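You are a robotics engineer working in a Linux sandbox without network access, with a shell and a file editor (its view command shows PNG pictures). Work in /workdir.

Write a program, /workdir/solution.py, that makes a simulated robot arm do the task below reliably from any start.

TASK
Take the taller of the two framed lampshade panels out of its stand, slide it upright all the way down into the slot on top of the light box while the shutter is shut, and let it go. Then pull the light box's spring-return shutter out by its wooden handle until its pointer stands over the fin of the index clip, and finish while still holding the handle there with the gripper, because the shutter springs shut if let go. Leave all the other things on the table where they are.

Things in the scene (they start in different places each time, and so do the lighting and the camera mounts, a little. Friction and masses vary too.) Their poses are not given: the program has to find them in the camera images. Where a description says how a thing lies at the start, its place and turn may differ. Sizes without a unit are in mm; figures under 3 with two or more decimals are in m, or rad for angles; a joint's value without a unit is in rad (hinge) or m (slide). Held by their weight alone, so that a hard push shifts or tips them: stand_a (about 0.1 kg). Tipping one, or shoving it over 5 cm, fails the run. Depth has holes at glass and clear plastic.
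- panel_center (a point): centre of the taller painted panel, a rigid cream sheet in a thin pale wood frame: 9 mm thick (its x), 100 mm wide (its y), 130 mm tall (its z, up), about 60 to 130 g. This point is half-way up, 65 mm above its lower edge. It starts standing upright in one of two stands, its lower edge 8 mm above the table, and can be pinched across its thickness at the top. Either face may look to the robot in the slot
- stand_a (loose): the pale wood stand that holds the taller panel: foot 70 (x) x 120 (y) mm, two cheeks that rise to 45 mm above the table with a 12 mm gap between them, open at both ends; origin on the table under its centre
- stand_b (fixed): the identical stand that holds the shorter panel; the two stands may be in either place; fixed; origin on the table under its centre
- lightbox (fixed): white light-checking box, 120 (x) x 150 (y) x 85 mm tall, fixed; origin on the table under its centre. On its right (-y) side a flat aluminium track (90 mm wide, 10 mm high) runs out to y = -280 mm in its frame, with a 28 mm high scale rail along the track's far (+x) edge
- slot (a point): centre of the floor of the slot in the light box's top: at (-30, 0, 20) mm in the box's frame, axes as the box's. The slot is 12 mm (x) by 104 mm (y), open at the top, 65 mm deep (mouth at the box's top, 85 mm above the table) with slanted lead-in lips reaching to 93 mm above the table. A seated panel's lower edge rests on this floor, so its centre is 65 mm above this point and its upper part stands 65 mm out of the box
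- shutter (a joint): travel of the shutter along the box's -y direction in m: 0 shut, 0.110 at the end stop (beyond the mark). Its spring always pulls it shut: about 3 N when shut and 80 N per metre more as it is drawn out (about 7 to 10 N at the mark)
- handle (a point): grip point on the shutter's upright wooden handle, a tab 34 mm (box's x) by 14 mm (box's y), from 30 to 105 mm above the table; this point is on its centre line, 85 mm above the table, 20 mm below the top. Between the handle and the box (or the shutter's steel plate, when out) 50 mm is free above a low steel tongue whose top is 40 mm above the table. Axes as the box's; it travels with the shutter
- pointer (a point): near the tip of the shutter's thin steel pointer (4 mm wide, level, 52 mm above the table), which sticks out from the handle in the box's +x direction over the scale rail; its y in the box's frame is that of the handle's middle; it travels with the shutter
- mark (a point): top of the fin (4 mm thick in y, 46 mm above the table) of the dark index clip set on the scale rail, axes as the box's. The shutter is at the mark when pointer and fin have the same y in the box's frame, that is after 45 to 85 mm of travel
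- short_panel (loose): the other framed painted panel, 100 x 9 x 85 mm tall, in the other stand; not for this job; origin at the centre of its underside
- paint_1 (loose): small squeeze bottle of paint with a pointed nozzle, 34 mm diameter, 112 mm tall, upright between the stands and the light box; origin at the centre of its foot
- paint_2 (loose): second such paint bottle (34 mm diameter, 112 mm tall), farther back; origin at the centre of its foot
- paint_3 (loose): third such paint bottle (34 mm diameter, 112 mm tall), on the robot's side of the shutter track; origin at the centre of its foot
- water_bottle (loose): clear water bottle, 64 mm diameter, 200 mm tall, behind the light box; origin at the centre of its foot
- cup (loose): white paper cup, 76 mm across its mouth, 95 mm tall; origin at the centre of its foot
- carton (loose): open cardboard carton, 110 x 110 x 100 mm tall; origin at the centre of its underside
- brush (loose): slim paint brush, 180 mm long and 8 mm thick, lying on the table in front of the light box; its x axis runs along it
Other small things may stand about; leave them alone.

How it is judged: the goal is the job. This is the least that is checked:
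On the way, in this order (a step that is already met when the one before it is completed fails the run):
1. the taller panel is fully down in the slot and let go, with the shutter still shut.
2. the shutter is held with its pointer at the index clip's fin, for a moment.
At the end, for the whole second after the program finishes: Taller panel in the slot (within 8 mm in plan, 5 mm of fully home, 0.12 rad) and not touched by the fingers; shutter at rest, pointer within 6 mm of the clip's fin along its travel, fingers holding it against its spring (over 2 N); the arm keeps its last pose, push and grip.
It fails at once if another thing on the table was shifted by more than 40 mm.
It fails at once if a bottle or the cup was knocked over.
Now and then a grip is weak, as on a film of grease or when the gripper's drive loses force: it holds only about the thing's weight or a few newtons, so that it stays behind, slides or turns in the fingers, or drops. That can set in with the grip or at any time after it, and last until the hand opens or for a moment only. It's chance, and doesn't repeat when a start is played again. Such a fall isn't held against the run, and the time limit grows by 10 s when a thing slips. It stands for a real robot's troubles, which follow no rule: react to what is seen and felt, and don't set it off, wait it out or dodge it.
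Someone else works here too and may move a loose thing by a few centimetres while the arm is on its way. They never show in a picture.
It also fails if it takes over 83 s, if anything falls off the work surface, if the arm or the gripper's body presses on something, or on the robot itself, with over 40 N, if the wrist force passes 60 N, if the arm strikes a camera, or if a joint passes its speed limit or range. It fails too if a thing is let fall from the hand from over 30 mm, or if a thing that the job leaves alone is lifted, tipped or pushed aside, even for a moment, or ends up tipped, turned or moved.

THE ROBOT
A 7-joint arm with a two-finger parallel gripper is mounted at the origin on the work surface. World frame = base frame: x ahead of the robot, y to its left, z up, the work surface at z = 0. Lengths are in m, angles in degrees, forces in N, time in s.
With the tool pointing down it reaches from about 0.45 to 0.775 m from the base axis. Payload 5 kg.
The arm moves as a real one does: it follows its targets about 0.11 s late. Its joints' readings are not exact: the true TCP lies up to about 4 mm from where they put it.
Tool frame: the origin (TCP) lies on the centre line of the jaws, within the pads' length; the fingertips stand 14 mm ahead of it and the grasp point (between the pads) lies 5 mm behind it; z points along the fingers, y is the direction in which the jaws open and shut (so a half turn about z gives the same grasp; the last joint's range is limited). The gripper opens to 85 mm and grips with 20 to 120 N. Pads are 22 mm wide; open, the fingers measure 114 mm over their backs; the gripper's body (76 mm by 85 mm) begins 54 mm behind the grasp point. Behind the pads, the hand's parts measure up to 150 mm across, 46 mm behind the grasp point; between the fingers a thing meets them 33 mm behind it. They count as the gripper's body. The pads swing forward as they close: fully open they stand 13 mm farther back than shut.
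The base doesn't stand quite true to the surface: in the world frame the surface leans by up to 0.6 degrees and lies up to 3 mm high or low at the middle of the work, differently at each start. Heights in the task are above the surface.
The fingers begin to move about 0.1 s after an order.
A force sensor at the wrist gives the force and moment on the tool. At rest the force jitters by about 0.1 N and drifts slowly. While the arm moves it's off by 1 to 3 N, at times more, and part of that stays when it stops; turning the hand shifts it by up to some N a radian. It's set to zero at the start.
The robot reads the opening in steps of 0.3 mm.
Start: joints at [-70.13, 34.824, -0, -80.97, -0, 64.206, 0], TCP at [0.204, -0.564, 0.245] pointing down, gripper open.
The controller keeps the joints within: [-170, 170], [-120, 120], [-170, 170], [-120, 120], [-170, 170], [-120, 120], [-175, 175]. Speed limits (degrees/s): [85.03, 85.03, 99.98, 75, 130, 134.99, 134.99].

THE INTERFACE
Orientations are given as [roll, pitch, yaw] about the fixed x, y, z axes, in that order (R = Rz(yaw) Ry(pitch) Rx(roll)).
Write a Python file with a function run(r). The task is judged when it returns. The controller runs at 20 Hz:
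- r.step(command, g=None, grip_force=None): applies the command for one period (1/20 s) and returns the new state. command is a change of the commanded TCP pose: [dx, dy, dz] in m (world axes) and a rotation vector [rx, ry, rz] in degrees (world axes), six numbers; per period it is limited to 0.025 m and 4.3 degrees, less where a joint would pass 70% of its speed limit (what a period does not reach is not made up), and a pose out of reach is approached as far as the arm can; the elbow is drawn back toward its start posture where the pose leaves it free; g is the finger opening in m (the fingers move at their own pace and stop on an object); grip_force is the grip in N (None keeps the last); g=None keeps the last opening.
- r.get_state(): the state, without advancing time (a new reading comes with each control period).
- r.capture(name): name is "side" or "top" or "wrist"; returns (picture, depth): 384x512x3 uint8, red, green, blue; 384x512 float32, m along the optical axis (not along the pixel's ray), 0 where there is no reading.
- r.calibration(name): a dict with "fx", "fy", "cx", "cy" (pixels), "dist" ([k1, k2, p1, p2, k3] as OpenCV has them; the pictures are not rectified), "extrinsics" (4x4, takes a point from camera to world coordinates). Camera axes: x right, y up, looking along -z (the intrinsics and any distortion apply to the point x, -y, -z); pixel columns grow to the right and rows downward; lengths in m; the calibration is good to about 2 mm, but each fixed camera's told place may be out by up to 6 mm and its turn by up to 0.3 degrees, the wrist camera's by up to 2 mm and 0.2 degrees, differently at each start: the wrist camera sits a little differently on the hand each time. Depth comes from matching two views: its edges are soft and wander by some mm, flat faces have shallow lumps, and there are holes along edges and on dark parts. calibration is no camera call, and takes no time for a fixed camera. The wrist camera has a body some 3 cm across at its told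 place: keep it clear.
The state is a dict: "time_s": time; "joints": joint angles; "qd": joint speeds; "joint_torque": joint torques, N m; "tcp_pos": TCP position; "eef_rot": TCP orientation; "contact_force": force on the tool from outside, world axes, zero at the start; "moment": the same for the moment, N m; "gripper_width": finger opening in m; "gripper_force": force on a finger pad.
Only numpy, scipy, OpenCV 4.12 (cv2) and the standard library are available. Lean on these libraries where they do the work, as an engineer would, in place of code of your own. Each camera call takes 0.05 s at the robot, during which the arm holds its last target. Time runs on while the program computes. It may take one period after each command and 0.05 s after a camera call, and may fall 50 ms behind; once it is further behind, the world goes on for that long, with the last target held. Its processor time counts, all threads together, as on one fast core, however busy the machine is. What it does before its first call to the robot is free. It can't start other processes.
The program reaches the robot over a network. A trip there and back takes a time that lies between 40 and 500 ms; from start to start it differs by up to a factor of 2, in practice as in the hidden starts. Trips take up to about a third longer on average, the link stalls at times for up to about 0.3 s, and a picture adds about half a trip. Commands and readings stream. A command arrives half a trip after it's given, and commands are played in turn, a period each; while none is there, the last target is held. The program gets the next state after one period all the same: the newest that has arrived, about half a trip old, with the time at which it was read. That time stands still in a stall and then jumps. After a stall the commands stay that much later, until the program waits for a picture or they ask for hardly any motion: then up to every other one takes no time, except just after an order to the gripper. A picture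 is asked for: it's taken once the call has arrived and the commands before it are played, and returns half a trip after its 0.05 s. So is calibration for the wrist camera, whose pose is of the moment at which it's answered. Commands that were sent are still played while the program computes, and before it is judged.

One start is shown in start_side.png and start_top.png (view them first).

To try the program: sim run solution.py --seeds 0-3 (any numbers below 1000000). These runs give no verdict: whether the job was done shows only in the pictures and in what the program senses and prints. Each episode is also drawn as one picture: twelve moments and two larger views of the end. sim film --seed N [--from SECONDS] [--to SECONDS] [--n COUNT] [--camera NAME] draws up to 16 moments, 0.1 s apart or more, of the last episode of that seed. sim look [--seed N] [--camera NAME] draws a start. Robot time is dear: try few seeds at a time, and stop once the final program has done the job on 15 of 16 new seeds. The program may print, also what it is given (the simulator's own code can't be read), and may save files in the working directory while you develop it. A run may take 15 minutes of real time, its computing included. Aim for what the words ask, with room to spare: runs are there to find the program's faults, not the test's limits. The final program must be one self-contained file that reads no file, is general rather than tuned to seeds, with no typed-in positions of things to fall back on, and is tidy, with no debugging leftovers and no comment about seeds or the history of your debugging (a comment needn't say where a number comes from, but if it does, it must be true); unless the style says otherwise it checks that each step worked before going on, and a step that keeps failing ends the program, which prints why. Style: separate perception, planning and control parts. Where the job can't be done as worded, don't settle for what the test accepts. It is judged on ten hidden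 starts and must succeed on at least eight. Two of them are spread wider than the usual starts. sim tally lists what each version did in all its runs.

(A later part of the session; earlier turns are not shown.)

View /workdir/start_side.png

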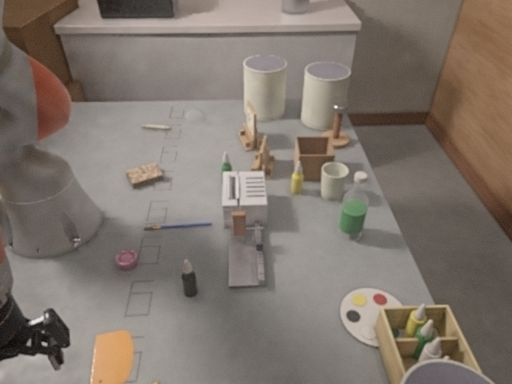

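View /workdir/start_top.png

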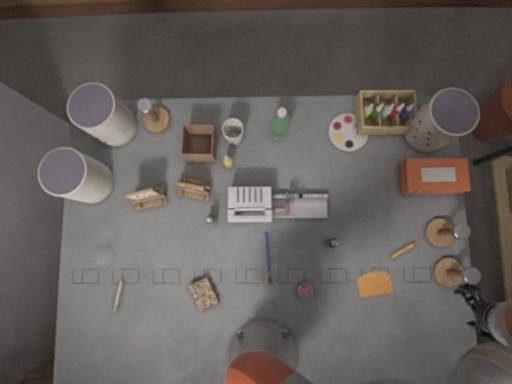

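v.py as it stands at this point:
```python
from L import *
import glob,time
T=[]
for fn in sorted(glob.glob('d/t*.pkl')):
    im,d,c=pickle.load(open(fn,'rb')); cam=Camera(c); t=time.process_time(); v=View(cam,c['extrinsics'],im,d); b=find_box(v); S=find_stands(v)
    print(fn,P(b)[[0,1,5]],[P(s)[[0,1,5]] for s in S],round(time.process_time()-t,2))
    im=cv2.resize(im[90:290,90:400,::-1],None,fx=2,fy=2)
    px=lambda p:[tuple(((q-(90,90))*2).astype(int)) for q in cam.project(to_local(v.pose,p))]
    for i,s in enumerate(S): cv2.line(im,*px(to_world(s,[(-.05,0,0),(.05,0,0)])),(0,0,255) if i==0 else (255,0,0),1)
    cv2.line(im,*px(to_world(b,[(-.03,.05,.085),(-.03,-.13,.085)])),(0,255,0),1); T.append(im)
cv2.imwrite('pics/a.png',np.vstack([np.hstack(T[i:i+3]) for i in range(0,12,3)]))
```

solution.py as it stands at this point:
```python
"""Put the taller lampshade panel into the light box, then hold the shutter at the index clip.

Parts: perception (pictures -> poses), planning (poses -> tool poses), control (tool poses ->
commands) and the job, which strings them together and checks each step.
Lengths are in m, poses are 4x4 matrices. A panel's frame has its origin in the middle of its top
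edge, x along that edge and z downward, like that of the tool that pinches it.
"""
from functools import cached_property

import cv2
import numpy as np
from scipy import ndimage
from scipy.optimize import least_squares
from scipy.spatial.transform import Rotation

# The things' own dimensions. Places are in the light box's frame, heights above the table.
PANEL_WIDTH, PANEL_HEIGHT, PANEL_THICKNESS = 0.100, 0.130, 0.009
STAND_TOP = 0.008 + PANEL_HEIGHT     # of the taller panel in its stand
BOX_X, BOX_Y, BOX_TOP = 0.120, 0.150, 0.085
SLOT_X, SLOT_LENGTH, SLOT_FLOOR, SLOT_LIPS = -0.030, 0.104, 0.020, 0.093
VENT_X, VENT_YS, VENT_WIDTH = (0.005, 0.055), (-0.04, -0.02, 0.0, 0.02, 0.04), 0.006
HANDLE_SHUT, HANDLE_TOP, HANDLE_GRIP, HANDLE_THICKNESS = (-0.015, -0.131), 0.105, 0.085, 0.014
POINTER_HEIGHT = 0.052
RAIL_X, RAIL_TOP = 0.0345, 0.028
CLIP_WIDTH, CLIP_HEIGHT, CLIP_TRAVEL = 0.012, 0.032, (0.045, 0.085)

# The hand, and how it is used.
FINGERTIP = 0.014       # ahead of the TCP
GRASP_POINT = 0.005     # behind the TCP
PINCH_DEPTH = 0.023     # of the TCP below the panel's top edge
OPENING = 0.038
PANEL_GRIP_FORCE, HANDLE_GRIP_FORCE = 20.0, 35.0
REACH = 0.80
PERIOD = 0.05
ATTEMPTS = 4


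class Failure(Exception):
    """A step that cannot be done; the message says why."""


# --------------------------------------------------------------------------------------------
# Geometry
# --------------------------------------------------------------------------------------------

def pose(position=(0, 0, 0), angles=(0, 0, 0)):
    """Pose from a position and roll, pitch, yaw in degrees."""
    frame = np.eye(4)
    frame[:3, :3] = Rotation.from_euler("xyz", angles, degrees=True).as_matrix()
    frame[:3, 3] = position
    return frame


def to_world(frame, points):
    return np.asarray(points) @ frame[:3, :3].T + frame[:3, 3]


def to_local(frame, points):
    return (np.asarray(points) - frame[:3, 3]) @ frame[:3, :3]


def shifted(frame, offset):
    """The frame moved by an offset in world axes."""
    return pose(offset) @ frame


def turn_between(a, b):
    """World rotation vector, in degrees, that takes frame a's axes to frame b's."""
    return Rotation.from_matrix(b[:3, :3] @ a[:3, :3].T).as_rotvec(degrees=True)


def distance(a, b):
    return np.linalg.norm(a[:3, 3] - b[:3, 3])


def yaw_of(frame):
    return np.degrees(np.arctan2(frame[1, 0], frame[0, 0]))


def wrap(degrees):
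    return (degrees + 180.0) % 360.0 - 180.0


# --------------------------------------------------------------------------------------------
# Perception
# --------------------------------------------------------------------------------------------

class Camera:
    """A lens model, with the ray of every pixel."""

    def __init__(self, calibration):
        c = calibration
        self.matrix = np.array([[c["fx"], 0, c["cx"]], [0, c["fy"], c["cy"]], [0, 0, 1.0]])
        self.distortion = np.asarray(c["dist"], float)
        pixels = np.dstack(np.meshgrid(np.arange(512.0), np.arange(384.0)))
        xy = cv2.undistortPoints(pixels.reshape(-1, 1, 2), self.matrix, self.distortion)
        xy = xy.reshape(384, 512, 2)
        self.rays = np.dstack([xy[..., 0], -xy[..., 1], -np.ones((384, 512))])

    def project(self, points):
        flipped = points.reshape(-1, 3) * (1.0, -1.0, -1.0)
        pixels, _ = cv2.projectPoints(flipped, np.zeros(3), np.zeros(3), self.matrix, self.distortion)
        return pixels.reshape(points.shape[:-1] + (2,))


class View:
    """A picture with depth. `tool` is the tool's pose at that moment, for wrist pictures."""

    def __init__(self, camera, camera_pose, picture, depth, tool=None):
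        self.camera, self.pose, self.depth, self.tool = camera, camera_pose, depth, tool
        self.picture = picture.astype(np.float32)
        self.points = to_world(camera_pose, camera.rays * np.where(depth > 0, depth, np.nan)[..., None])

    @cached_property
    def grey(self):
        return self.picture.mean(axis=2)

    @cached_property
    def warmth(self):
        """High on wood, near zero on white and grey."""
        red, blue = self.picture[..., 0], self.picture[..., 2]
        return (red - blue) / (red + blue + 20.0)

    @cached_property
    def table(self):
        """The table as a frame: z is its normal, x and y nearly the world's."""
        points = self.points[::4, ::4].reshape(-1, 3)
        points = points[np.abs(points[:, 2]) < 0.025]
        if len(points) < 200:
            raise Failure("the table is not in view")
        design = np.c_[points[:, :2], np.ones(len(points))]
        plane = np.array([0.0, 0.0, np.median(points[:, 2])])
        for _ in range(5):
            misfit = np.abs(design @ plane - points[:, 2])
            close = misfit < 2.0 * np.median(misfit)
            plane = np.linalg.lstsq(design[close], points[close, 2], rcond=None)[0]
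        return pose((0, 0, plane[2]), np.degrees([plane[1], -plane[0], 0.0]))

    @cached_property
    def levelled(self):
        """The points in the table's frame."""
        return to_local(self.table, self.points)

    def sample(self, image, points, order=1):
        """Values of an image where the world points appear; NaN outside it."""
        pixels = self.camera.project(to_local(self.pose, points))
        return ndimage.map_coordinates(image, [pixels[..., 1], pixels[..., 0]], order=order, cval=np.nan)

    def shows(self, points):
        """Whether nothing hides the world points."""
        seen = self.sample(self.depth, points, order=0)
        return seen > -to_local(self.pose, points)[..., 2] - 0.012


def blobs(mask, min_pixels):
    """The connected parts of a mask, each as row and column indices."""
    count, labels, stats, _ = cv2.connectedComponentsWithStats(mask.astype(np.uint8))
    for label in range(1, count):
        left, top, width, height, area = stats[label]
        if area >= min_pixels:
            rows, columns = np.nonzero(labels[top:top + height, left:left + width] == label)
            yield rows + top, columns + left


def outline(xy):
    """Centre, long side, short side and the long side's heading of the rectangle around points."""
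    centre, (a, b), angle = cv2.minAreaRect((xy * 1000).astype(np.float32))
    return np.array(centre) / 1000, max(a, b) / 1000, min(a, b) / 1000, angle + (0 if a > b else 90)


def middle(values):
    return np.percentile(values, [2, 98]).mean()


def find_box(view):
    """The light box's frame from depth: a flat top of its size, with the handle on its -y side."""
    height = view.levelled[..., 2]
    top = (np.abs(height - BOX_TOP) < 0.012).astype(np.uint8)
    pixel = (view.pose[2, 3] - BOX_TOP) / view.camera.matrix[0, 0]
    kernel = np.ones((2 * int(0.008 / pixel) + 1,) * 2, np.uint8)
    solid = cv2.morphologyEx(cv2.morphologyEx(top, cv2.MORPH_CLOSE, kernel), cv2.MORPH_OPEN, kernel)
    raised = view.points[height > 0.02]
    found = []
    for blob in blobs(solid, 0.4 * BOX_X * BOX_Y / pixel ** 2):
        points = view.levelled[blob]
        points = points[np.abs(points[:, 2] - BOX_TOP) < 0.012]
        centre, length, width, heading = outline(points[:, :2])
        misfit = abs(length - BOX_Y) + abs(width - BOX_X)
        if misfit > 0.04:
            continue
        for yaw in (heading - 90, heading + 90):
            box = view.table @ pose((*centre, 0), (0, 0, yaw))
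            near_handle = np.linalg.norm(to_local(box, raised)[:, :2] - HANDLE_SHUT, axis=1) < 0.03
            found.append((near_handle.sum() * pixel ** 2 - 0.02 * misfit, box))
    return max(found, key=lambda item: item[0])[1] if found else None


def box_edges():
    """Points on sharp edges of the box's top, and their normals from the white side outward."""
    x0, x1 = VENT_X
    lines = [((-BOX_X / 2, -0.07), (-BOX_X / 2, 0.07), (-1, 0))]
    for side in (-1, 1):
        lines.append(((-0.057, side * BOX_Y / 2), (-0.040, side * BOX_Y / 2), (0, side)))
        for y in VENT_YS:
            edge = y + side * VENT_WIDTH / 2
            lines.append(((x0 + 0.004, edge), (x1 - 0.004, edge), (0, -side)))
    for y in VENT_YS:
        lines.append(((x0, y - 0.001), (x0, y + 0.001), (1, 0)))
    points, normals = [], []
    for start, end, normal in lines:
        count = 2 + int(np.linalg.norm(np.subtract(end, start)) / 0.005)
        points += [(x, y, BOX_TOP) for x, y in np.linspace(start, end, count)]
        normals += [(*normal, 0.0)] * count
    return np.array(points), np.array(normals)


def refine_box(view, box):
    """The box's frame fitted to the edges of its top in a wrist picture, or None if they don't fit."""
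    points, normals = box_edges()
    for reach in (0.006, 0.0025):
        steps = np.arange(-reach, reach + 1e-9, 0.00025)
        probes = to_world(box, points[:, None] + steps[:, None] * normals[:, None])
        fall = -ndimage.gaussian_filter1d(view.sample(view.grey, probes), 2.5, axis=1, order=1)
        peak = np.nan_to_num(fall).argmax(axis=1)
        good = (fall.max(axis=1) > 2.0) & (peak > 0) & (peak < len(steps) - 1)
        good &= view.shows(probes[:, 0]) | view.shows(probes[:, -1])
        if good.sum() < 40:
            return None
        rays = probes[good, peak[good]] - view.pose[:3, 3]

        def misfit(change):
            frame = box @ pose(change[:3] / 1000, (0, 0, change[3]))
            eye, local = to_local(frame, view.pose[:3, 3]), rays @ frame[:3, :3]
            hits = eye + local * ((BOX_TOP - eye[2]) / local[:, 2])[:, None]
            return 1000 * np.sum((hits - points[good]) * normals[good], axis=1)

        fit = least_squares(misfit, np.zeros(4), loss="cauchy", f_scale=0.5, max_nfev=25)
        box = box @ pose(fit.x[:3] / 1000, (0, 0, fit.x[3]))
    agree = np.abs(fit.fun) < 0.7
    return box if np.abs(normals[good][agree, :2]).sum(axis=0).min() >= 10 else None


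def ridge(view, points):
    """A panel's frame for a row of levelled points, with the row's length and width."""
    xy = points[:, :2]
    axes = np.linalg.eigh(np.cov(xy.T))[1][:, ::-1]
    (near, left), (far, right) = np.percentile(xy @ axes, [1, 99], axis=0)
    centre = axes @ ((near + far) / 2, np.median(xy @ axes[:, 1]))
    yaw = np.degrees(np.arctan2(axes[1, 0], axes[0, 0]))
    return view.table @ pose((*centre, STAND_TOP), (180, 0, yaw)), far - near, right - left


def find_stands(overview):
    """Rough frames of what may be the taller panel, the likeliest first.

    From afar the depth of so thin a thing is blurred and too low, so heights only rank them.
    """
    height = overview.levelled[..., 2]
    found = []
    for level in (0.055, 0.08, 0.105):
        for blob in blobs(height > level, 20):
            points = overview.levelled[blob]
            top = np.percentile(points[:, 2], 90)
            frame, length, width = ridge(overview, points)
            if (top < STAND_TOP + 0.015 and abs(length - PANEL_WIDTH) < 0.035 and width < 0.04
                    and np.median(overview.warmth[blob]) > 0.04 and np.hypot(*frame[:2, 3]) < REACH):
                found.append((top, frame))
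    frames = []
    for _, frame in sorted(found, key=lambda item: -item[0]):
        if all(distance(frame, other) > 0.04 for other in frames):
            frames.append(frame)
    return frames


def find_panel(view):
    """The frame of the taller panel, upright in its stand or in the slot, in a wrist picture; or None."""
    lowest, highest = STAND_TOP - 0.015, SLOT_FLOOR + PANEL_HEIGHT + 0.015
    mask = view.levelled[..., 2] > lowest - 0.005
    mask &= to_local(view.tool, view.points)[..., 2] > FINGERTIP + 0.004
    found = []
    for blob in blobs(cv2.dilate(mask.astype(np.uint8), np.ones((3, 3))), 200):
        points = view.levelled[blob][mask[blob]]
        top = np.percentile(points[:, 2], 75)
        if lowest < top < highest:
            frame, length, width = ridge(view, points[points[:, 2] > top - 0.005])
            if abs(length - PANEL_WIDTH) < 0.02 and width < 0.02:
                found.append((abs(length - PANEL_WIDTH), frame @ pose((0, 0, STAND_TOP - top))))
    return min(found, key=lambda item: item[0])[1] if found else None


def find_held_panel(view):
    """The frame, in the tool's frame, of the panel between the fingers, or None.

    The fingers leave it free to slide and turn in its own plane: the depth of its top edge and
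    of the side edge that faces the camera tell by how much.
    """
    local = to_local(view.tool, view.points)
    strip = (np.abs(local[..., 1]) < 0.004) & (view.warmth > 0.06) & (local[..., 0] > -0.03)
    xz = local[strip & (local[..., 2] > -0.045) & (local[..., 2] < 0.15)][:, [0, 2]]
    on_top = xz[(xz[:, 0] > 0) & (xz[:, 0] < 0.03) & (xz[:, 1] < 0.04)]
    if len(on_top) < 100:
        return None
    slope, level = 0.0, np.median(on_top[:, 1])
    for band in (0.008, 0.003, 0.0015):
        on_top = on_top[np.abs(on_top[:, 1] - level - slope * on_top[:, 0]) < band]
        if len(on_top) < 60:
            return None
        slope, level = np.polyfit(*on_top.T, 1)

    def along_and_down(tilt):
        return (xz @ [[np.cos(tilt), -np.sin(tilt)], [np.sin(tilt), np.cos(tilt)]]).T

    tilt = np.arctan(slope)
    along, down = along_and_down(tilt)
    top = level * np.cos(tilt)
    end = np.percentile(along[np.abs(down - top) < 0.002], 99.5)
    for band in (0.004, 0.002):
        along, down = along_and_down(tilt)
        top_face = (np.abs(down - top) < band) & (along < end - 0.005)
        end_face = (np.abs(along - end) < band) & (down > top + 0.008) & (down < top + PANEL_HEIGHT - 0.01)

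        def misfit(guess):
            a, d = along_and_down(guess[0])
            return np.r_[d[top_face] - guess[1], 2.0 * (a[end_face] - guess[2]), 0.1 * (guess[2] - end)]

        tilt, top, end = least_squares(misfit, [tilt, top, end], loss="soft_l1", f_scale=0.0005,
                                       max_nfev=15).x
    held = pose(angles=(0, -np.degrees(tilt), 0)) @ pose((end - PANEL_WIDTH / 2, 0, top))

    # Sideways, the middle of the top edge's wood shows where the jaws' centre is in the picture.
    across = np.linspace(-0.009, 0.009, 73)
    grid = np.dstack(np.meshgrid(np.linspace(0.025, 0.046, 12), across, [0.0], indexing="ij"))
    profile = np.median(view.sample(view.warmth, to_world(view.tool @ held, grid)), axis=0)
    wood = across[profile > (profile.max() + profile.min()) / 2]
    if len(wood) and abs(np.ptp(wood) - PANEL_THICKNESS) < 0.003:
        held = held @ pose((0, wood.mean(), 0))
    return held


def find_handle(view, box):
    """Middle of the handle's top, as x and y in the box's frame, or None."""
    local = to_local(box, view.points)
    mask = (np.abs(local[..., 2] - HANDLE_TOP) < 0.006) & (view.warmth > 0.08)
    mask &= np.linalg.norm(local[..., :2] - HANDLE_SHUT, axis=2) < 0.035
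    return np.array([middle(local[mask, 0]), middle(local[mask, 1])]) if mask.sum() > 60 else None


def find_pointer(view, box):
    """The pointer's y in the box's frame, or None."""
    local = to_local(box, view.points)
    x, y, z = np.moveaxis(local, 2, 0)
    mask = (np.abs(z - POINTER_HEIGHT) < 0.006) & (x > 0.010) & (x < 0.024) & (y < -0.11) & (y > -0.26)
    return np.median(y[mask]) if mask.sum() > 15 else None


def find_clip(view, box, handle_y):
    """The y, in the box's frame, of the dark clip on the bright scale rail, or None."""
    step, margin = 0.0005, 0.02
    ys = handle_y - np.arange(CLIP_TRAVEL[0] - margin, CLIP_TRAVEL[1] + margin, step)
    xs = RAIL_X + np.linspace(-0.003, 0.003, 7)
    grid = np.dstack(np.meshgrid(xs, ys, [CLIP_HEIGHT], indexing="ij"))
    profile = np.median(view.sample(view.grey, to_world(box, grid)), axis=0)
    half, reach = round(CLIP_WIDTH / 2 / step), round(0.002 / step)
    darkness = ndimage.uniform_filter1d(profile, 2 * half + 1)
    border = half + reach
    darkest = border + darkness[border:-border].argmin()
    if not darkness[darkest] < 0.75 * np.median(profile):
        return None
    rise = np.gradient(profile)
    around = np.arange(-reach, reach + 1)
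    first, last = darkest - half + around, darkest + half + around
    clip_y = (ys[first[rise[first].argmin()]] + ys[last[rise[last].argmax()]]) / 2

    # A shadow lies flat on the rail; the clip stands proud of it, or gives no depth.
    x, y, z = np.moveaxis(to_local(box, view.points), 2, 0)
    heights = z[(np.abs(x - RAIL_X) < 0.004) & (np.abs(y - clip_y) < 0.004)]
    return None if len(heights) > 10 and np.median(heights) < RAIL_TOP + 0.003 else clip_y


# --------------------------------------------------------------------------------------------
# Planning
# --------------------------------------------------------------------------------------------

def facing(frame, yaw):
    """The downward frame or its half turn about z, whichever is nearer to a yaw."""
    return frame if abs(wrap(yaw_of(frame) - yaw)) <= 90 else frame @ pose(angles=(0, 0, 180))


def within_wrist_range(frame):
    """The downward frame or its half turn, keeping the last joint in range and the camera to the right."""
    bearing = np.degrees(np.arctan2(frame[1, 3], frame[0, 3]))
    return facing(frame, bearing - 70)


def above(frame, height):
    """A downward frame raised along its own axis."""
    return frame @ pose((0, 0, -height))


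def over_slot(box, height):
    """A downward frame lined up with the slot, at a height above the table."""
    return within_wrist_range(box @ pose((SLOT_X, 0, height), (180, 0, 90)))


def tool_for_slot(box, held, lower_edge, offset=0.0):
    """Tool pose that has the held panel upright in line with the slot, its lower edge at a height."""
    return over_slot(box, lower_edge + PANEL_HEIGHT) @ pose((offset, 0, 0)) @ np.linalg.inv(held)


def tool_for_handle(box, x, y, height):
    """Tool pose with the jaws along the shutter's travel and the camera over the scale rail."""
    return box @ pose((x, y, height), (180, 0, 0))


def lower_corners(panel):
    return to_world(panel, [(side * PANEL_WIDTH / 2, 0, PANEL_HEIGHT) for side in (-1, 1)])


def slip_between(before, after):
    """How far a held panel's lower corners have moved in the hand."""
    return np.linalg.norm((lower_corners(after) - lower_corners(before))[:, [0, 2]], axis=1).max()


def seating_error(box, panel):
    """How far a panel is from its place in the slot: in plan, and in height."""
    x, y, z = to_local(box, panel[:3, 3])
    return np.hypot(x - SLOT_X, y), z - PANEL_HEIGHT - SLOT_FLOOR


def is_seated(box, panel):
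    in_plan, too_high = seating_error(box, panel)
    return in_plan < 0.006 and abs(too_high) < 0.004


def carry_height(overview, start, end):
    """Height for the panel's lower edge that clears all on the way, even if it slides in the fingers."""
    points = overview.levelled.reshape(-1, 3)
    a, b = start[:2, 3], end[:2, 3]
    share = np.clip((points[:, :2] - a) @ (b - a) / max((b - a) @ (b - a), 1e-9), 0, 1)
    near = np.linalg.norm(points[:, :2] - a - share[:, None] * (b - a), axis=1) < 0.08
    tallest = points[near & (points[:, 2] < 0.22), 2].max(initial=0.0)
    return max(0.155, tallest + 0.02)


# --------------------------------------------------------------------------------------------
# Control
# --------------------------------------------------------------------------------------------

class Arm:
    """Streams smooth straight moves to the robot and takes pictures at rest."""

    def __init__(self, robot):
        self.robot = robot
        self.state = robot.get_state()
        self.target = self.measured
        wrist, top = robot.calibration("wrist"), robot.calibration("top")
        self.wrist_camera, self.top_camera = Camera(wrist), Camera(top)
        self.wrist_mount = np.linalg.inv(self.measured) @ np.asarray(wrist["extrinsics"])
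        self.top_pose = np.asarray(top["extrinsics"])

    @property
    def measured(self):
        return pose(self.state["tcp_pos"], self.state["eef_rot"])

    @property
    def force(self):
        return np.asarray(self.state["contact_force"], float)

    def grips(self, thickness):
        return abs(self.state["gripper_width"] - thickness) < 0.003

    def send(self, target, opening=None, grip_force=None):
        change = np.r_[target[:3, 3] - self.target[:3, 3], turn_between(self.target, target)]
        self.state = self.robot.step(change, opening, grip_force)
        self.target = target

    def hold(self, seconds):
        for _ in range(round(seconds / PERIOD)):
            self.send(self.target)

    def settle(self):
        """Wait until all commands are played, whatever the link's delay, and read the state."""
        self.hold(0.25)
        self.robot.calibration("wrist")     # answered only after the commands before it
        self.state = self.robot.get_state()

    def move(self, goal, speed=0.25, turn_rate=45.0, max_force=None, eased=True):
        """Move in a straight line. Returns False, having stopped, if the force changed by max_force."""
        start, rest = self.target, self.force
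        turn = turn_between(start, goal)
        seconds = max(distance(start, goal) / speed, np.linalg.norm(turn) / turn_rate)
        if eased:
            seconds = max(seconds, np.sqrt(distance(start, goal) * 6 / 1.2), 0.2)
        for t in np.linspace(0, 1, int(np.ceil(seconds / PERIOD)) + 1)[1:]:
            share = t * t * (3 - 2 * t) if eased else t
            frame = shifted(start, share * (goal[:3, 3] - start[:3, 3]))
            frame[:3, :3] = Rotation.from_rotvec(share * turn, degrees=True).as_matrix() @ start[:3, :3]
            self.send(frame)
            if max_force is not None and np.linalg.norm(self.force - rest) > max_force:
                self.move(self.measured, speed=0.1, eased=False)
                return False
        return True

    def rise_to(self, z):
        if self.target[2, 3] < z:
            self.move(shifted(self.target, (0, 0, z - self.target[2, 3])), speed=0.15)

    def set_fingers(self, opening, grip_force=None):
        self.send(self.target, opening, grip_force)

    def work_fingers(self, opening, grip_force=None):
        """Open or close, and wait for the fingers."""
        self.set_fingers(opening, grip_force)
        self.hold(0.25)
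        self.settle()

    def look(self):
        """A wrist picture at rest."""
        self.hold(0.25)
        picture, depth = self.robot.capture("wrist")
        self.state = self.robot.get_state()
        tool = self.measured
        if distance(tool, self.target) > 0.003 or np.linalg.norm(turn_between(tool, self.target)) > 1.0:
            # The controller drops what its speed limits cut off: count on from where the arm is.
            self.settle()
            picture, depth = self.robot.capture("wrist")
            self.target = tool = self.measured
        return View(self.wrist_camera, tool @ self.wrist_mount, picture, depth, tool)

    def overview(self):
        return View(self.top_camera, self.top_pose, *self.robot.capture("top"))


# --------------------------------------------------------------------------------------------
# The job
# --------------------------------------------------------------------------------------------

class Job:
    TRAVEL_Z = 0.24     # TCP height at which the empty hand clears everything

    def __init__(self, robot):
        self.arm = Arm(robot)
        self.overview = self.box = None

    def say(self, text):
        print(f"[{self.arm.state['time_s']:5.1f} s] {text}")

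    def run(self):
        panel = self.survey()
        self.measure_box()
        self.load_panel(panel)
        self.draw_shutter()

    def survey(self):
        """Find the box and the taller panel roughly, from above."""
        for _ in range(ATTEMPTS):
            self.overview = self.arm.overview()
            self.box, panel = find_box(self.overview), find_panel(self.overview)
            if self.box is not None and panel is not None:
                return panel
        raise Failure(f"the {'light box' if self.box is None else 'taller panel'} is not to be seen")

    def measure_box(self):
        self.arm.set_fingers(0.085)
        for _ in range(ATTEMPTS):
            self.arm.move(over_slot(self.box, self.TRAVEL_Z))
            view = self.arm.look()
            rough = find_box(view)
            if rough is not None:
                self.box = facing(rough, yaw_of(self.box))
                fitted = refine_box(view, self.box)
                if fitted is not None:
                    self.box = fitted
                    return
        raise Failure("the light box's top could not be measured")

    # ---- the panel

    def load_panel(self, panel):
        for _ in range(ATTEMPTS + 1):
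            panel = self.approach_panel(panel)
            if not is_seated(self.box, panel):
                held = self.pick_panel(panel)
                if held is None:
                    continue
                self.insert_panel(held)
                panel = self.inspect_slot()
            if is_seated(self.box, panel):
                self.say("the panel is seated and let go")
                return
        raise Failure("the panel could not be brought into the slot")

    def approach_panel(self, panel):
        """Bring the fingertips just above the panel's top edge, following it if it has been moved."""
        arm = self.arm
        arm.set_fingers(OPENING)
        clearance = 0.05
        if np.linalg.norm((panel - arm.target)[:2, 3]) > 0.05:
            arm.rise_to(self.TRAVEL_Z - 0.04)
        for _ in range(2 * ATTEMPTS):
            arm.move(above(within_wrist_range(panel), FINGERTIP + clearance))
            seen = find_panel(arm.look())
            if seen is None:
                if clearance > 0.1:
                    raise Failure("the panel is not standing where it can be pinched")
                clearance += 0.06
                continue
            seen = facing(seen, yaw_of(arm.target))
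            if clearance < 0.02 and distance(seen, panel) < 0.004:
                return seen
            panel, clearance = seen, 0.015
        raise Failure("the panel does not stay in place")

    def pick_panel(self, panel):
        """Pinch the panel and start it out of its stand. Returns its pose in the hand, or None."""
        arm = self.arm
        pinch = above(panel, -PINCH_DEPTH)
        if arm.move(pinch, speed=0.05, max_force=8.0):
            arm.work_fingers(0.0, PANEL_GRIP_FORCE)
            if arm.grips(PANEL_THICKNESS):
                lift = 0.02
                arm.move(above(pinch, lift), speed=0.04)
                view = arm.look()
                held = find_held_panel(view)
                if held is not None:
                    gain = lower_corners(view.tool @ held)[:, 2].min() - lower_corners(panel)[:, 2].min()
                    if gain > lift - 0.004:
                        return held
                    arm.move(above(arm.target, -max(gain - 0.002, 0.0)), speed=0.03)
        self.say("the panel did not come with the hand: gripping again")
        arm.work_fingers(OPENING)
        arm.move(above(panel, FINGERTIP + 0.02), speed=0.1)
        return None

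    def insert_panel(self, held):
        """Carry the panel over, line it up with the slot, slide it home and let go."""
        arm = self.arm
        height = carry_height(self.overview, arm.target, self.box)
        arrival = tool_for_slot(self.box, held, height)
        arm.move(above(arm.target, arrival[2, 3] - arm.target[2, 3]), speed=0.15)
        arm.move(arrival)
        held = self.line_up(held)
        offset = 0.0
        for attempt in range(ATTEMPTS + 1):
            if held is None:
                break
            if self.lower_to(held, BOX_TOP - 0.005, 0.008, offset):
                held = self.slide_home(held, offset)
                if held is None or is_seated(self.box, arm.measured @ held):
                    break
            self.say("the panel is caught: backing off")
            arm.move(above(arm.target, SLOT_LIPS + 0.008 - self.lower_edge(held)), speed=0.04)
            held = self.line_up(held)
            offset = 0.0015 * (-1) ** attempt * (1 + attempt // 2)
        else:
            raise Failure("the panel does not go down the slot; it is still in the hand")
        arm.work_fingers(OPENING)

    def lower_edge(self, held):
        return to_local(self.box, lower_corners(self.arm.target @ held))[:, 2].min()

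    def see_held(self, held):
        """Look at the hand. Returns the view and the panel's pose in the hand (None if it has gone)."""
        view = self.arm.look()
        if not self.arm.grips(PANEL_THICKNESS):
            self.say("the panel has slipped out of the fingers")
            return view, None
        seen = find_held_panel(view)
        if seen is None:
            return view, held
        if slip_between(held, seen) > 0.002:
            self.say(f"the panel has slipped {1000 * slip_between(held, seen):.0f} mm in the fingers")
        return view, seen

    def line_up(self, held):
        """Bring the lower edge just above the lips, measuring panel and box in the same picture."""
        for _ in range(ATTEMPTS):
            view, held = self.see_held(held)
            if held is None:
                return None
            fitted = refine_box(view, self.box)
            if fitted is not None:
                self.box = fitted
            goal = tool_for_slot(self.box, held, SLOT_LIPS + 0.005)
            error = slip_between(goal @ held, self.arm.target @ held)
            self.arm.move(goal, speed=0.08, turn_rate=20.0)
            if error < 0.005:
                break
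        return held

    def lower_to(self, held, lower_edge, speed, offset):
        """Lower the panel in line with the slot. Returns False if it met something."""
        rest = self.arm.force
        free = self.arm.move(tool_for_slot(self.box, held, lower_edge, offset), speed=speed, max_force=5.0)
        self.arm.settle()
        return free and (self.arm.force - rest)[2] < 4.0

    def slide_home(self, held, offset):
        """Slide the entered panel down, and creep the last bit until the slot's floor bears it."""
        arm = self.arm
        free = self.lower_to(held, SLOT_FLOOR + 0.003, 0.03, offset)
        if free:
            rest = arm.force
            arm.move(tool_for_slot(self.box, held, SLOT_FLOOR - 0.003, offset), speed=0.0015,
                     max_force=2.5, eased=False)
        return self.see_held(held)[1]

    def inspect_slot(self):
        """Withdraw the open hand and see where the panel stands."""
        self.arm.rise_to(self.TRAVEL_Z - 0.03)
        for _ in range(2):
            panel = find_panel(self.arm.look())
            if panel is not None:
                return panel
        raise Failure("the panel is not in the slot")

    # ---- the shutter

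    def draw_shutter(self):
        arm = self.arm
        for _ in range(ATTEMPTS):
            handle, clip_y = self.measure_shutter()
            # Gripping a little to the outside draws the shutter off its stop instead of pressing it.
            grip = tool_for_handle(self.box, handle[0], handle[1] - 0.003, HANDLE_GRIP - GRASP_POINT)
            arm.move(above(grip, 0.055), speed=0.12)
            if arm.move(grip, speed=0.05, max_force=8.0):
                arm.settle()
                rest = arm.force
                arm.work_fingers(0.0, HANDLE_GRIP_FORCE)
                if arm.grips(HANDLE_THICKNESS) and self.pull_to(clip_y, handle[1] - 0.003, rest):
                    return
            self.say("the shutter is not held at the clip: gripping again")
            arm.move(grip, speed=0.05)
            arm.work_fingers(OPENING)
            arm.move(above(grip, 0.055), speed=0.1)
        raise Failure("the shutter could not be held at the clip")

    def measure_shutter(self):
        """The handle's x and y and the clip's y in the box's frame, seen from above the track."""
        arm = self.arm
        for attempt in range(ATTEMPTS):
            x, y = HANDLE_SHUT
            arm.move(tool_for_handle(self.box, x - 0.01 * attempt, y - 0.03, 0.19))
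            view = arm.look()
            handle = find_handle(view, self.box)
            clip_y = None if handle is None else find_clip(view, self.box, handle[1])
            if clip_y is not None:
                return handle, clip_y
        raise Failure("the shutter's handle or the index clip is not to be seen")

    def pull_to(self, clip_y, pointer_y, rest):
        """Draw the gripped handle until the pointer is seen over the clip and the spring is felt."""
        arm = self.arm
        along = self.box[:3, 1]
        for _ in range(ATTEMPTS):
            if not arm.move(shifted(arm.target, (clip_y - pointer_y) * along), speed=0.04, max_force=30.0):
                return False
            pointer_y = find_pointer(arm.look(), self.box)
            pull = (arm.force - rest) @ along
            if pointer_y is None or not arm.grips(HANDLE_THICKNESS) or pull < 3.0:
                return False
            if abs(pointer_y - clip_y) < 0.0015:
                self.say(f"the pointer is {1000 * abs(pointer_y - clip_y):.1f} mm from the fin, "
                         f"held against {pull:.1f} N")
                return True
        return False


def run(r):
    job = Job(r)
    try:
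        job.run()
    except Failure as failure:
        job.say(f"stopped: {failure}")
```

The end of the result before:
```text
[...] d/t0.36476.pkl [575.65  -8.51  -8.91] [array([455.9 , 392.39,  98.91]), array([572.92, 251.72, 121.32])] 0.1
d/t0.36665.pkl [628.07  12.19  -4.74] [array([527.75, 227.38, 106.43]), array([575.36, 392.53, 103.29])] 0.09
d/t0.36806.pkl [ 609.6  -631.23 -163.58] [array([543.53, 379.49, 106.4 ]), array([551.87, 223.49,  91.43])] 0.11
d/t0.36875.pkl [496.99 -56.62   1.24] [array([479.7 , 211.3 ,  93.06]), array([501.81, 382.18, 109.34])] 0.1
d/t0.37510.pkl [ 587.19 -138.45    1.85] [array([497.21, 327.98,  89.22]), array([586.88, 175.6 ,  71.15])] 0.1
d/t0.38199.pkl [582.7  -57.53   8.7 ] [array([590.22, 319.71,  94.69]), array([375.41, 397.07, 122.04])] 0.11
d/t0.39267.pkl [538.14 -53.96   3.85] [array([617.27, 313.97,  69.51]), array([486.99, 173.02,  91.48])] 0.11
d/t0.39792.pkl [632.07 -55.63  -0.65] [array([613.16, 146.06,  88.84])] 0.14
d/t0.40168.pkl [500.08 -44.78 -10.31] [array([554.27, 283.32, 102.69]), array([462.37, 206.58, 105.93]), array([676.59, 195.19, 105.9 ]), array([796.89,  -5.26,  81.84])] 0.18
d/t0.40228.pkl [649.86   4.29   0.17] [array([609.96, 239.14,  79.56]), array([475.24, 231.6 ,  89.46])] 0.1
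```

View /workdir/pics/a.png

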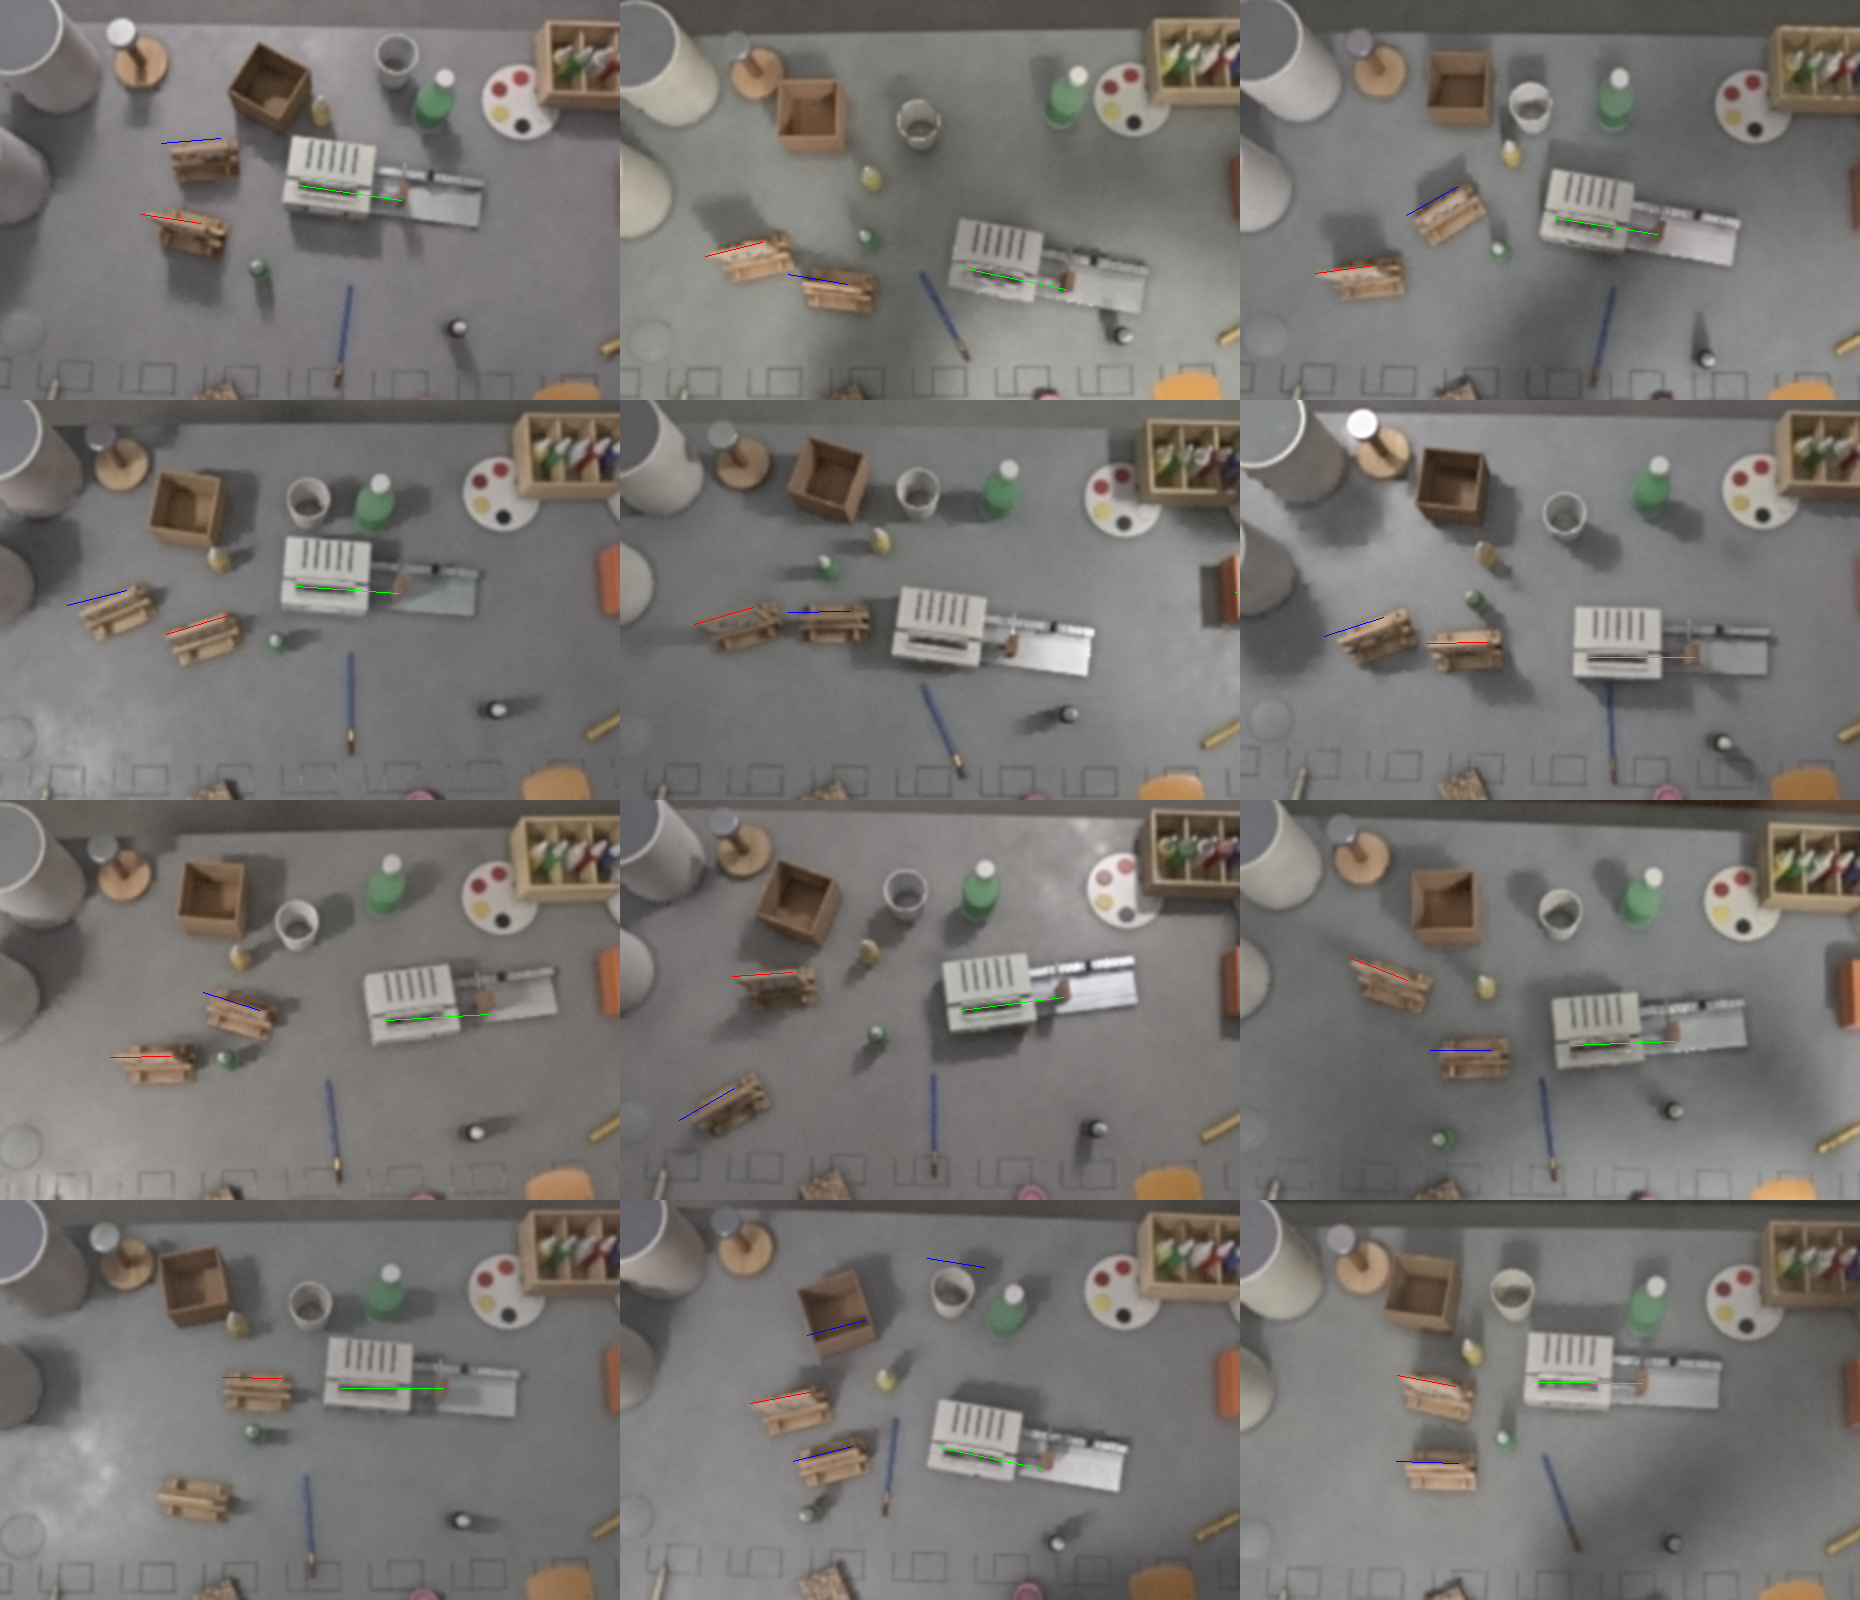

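```bash
cd /workdir; python3 - <<'E'
s=open('solution.py').read()
def rep(a,b):
    global s
    assert s.count(a)==1,(a,s.count(a)); s=s.replace(a,b)
rep("top = (np.abs(height - BOX_TOP) < 0.012).astype(np.uint8)","top = ((np.abs(height - BOX_TOP) < 0.012) & (view.warmth < 0.2)).astype(np.uint8)")
rep("a flat top of its size,","a flat white top of its size,")
rep('''            near_handle = np.linalg.norm(to_local(box, raised)[:, :2] - HANDLE_SHUT, axis=1) < 0.03
            found.append((near_handle.sum() * pixel ** 2 - 0.02 * misfit, box))
    return max(found''','''            x, y, _ = to_local(box, raised).T
            on_track = (np.abs(x) < 0.045) & (y < -0.09) & (y > -0.28)
            if np.hypot(*centre) < REACH and wrap(yaw - bearing_of(box)) ** 2 < 90 ** 2:
                found.append((on_track.sum() * pixel ** 2 - 0.05 * misfit, box))
    return max(found''')
# simpler: the box's +x side faces away from the robot
a=s.index("        if misfit > 0.04:"); b=s.index("def box_edges")
s=s[:a]+'''        box = view.table @ pose((*centre, 0), (0, 0, heading + 90))
        if misfit < 0.04 and np.hypot(*centre) < REACH:
            found.append((misfit, facing(box, bearing_of(box))))
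    return min(found, key=lambda item: item[0])[1] if found else None


'''+s[b:]
rep("    raised = view.points[height > 0.02]\n","")
rep("a flat white top of its size, with the handle on its -y side.","a flat white top of its size, its track to the robot's right.")
rep('''def wrap(degrees):
    return (degrees + 180.0) % 360.0 - 180.0
''','''def bearing_of(frame):
    return np.degrees(np.arctan2(frame[1, 3], frame[0, 3]))


def wrap(degrees):
    return (degrees + 180.0) % 360.0 - 180.0


def facing(frame, yaw, slack=0.0):
    """The frame, or its half turn about z if it is more than a quarter turn (and a slack) from a yaw."""
    return frame if abs(wrap(yaw_of(frame) - yaw)) <= 90 + slack else frame @ pose(angles=(0, 0, 180))
''')
a=s.index("def facing(frame, yaw):"); b=s.index("def above(")
s=s[:a]+'''def within_wrist_range(frame, slack=0.0):
    """The downward frame or its half turn, keeping the last joint in range and the camera to the right."""
    return facing(frame, bearing_of(frame) - 68, slack)


def wrist_turn(start, goal):
    """Rotation vector between two downward poses, the way round that the last joint allows."""
    turn = turn_between(start, goal)
    last_joint = wrap(bearing_of(start) - yaw_of(start)) + bearing_of(goal) - bearing_of(start) - turn[2]
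    return turn * (1 - 360 / np.linalg.norm(turn)) if abs(last_joint) > 180 else turn


'''+s[b:]
rep("        turn = turn_between(start, goal)\n        seconds","        turn = wrist_turn(start, goal)\n        seconds")
rep('''    """Tool pose with the jaws along the shutter's travel and the camera over the scale rail."""
    return box @ pose((x, y, height), (180, 0, 0))
''','''    """Tool pose with the jaws along the shutter's travel and the camera on the scale rail's side.

    As far as the elbow allows, the hand leans toward the robot, which keeps the camera away from
    tall things behind the track.
    """
    radius = np.hypot(*to_world(box, (*HANDLE_SHUT, 0.0))[:2])
    lean = np.clip(200.0 * (radius - 0.47), 0.0, 15.0)
    return box @ pose((x, y, height), (180, -lean, 0))
''')
rep("for level in (0.055, 0.08, 0.105):","for level, slack in ((0.025, 0.06), (0.04, 0.045), (0.055, 0.035), (0.08, 0.035), (0.105, 0.035)):")
rep("abs(length - PANEL_WIDTH) < 0.035 and width < 0.04","abs(length - PANEL_WIDTH) < slack and width < slack + 0.01")
rep("np.median(overview.warmth[blob]) > 0.04 and","np.median(overview.warmth[blob]) > 0.08 and")
rep('''        panel = self.survey()
        self.measure_box()
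        self.load_panel(panel)
''','''        stands = self.survey()
        self.measure_box()
        self.load_panel(self.choose_panel(stands))
''')
rep('''Find the box and the taller panel roughly''','''Find the box and the stands roughly''')
rep('''            self.box, panel = find_box(self.overview), find_panel(self.overview)
            if self.box is not None and panel is not None:
                return panel
''','''            self.box, stands = find_box(self.overview), find_stands(self.overview)
            if self.box is not None and stands:
                return stands
''')
rep("'taller panel'} is not","'stand'} is not")
rep('''    def load_panel(self''','''    def choose_panel(self, stands):
        """Look at the stands from close by until the taller panel is seen."""
        self.arm.set_fingers(OPENING)
        for stand in stands:
            self.arm.move(above(within_wrist_range(stand), self.TRAVEL_Z - STAND_TOP))
            panel = find_panel(self.arm.look())
            if panel is not None:
                return within_wrist_range(panel)
        raise Failure("the taller panel is in none of the stands")

    def load_panel(self''')
a=s.index("        arm.set_fingers(OPENING)\n        clearance"); b=s.index("    def pick_panel")
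s=s[:a]+'''        clearance = 0.018
        for _ in range(2 * ATTEMPTS):
            goal = above(panel, FINGERTIP + clearance)
            if np.linalg.norm((goal - arm.target)[:2, 3]) > 0.06:
                arm.rise_to(self.TRAVEL_Z)
                arm.move(shifted(goal, (0, 0, arm.target[2, 3] - goal[2, 3])))
            arm.move(goal, speed=0.15)
            seen = find_panel(arm.look())
            if seen is None:
                if clearance > 0.1:
                    raise Failure("the panel is not standing where it can be pinched")
                clearance += 0.05
                continue
            seen = within_wrist_range(facing(seen, yaw_of(goal)), slack=8.0)
            if clearance < 0.02 and distance(seen, panel) < 0.005 and abs(turn_between(seen, panel)[2]) < 4:
                return seen
            panel, clearance = seen, 0.018
        raise Failure("the panel does not stay in place")

'''+s[b:]
rep('''                self.box = facing(rough, yaw_of(self.box))
''','''                self.box = rough
''')
rep('''            if panel is not None:
                return panel
        raise Failure("the panel is not in the slot")''','''            if panel is not None:
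                return within_wrist_range(panel)
        raise Failure("the panel is not in the slot")''')
rep('''        return View(self.top_camera, self.top_pose, *self.robot.capture("top"))''','''        picture, depth = self.robot.capture("top")
        self.state = self.robot.get_state()
        return View(self.top_camera, self.top_pose, picture, depth)''')
open('solution.py','w').write(s)
E
python3 v.py; python3 -c "
from solution import *
print(tool_for_handle(pose((.6,0,0)),0,0,0).round(2))"
```

```text
d/t0.34761.pkl [629.66  27.91  -6.82] [array([531.51, 285.43,  82.34]), array([664.66, 261.12,  96.34])] 0.19
d/t0.35865.pkl [478.7  -53.83 -11.98] [array([490.38, 387.84, 103.17]), array([439.15, 244.22,  80.51]), array([191.96, 189.56,  83.77])] 0.17
d/t0.36476.pkl [575.65  -8.51  -8.91] [array([455.9 , 392.39,  98.91]), array([572.92, 251.72, 121.32]), array([234.86, 214.79, 126.11]), array([183.44, 192.24, 125.76])] 0.17
d/t0.36665.pkl [628.07  12.19  -4.74] [array([527.75, 227.38, 106.43]), array([575.36, 392.53, 103.29]), array([ 212.97,  205.11, -146.43])] 0.17
d/t0.36806.pkl [541.2   22.43  -7.85] [array([543.53, 379.49, 106.4 ]), array([551.87, 223.49,  91.43]), array([705.9 , 134.33, 169.39]), array([ 217.76,  210.79, -149.58])] 0.19
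d/t0.36875.pkl [496.99 -56.62   1.24] [array([479.7 , 211.3 ,  93.06]), array([ 657.48,  186.36, -152.9 ]), array([501.81, 382.18, 109.34]), array([ 210.05,  208.52, -156.49])] 0.2
d/t0.37510.pkl [ 587.19 -138.45    1.85] [array([497.21, 327.98,  89.22]), array([586.88, 175.6 ,  71.15]), array([224.69, 209.73, 167.27])] 0.17
d/t0.38199.pkl [582.7  -57.53   8.7 ] [array([590.22, 319.71,  94.69]), array([ 659.89,  162.26, -136.85]), array([375.41, 397.07, 122.04]), array([190.18, 201.08, 115.3 ])] 0.18
d/t0.39267.pkl [538.14 -53.96   3.85] [array([617.27, 313.97,  69.51]), array([486.99, 173.02,  91.48]), array([ 218.39,  206.48, -174.42])] 0.18
d/t0.39792.pkl [632.07 -55.63  -0.65] [array([407.67, 256.32,  89.62]), array([613.16, 146.06,  88.84]), array([214.87, 209.45,  45.19])] 0.14
d/t0.40168.pkl [500.08 -44.78 -10.31] [array([554.27, 283.32, 102.69]), array([462.37, 206.58, 105.93]), array([676.59, 195.19, 105.9 ]), array([230.36, 223.21,  72.1 ])] 0.19
d/t0.40228.pkl [649.86   4.29   0.17] [array([609.96, 239.14,  79.56]), array([475.24, 231.6 ,  89.46]), array([ 208.36,  213.9 , -147.07])] 0.14
[[ 0.97 -0.    0.26  0.6 ]
 [-0.   -1.   -0.    0.  ]
 [ 0.26  0.   -0.97  0.  ]
 [ 0.    0.    0.    1.  ]]
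```

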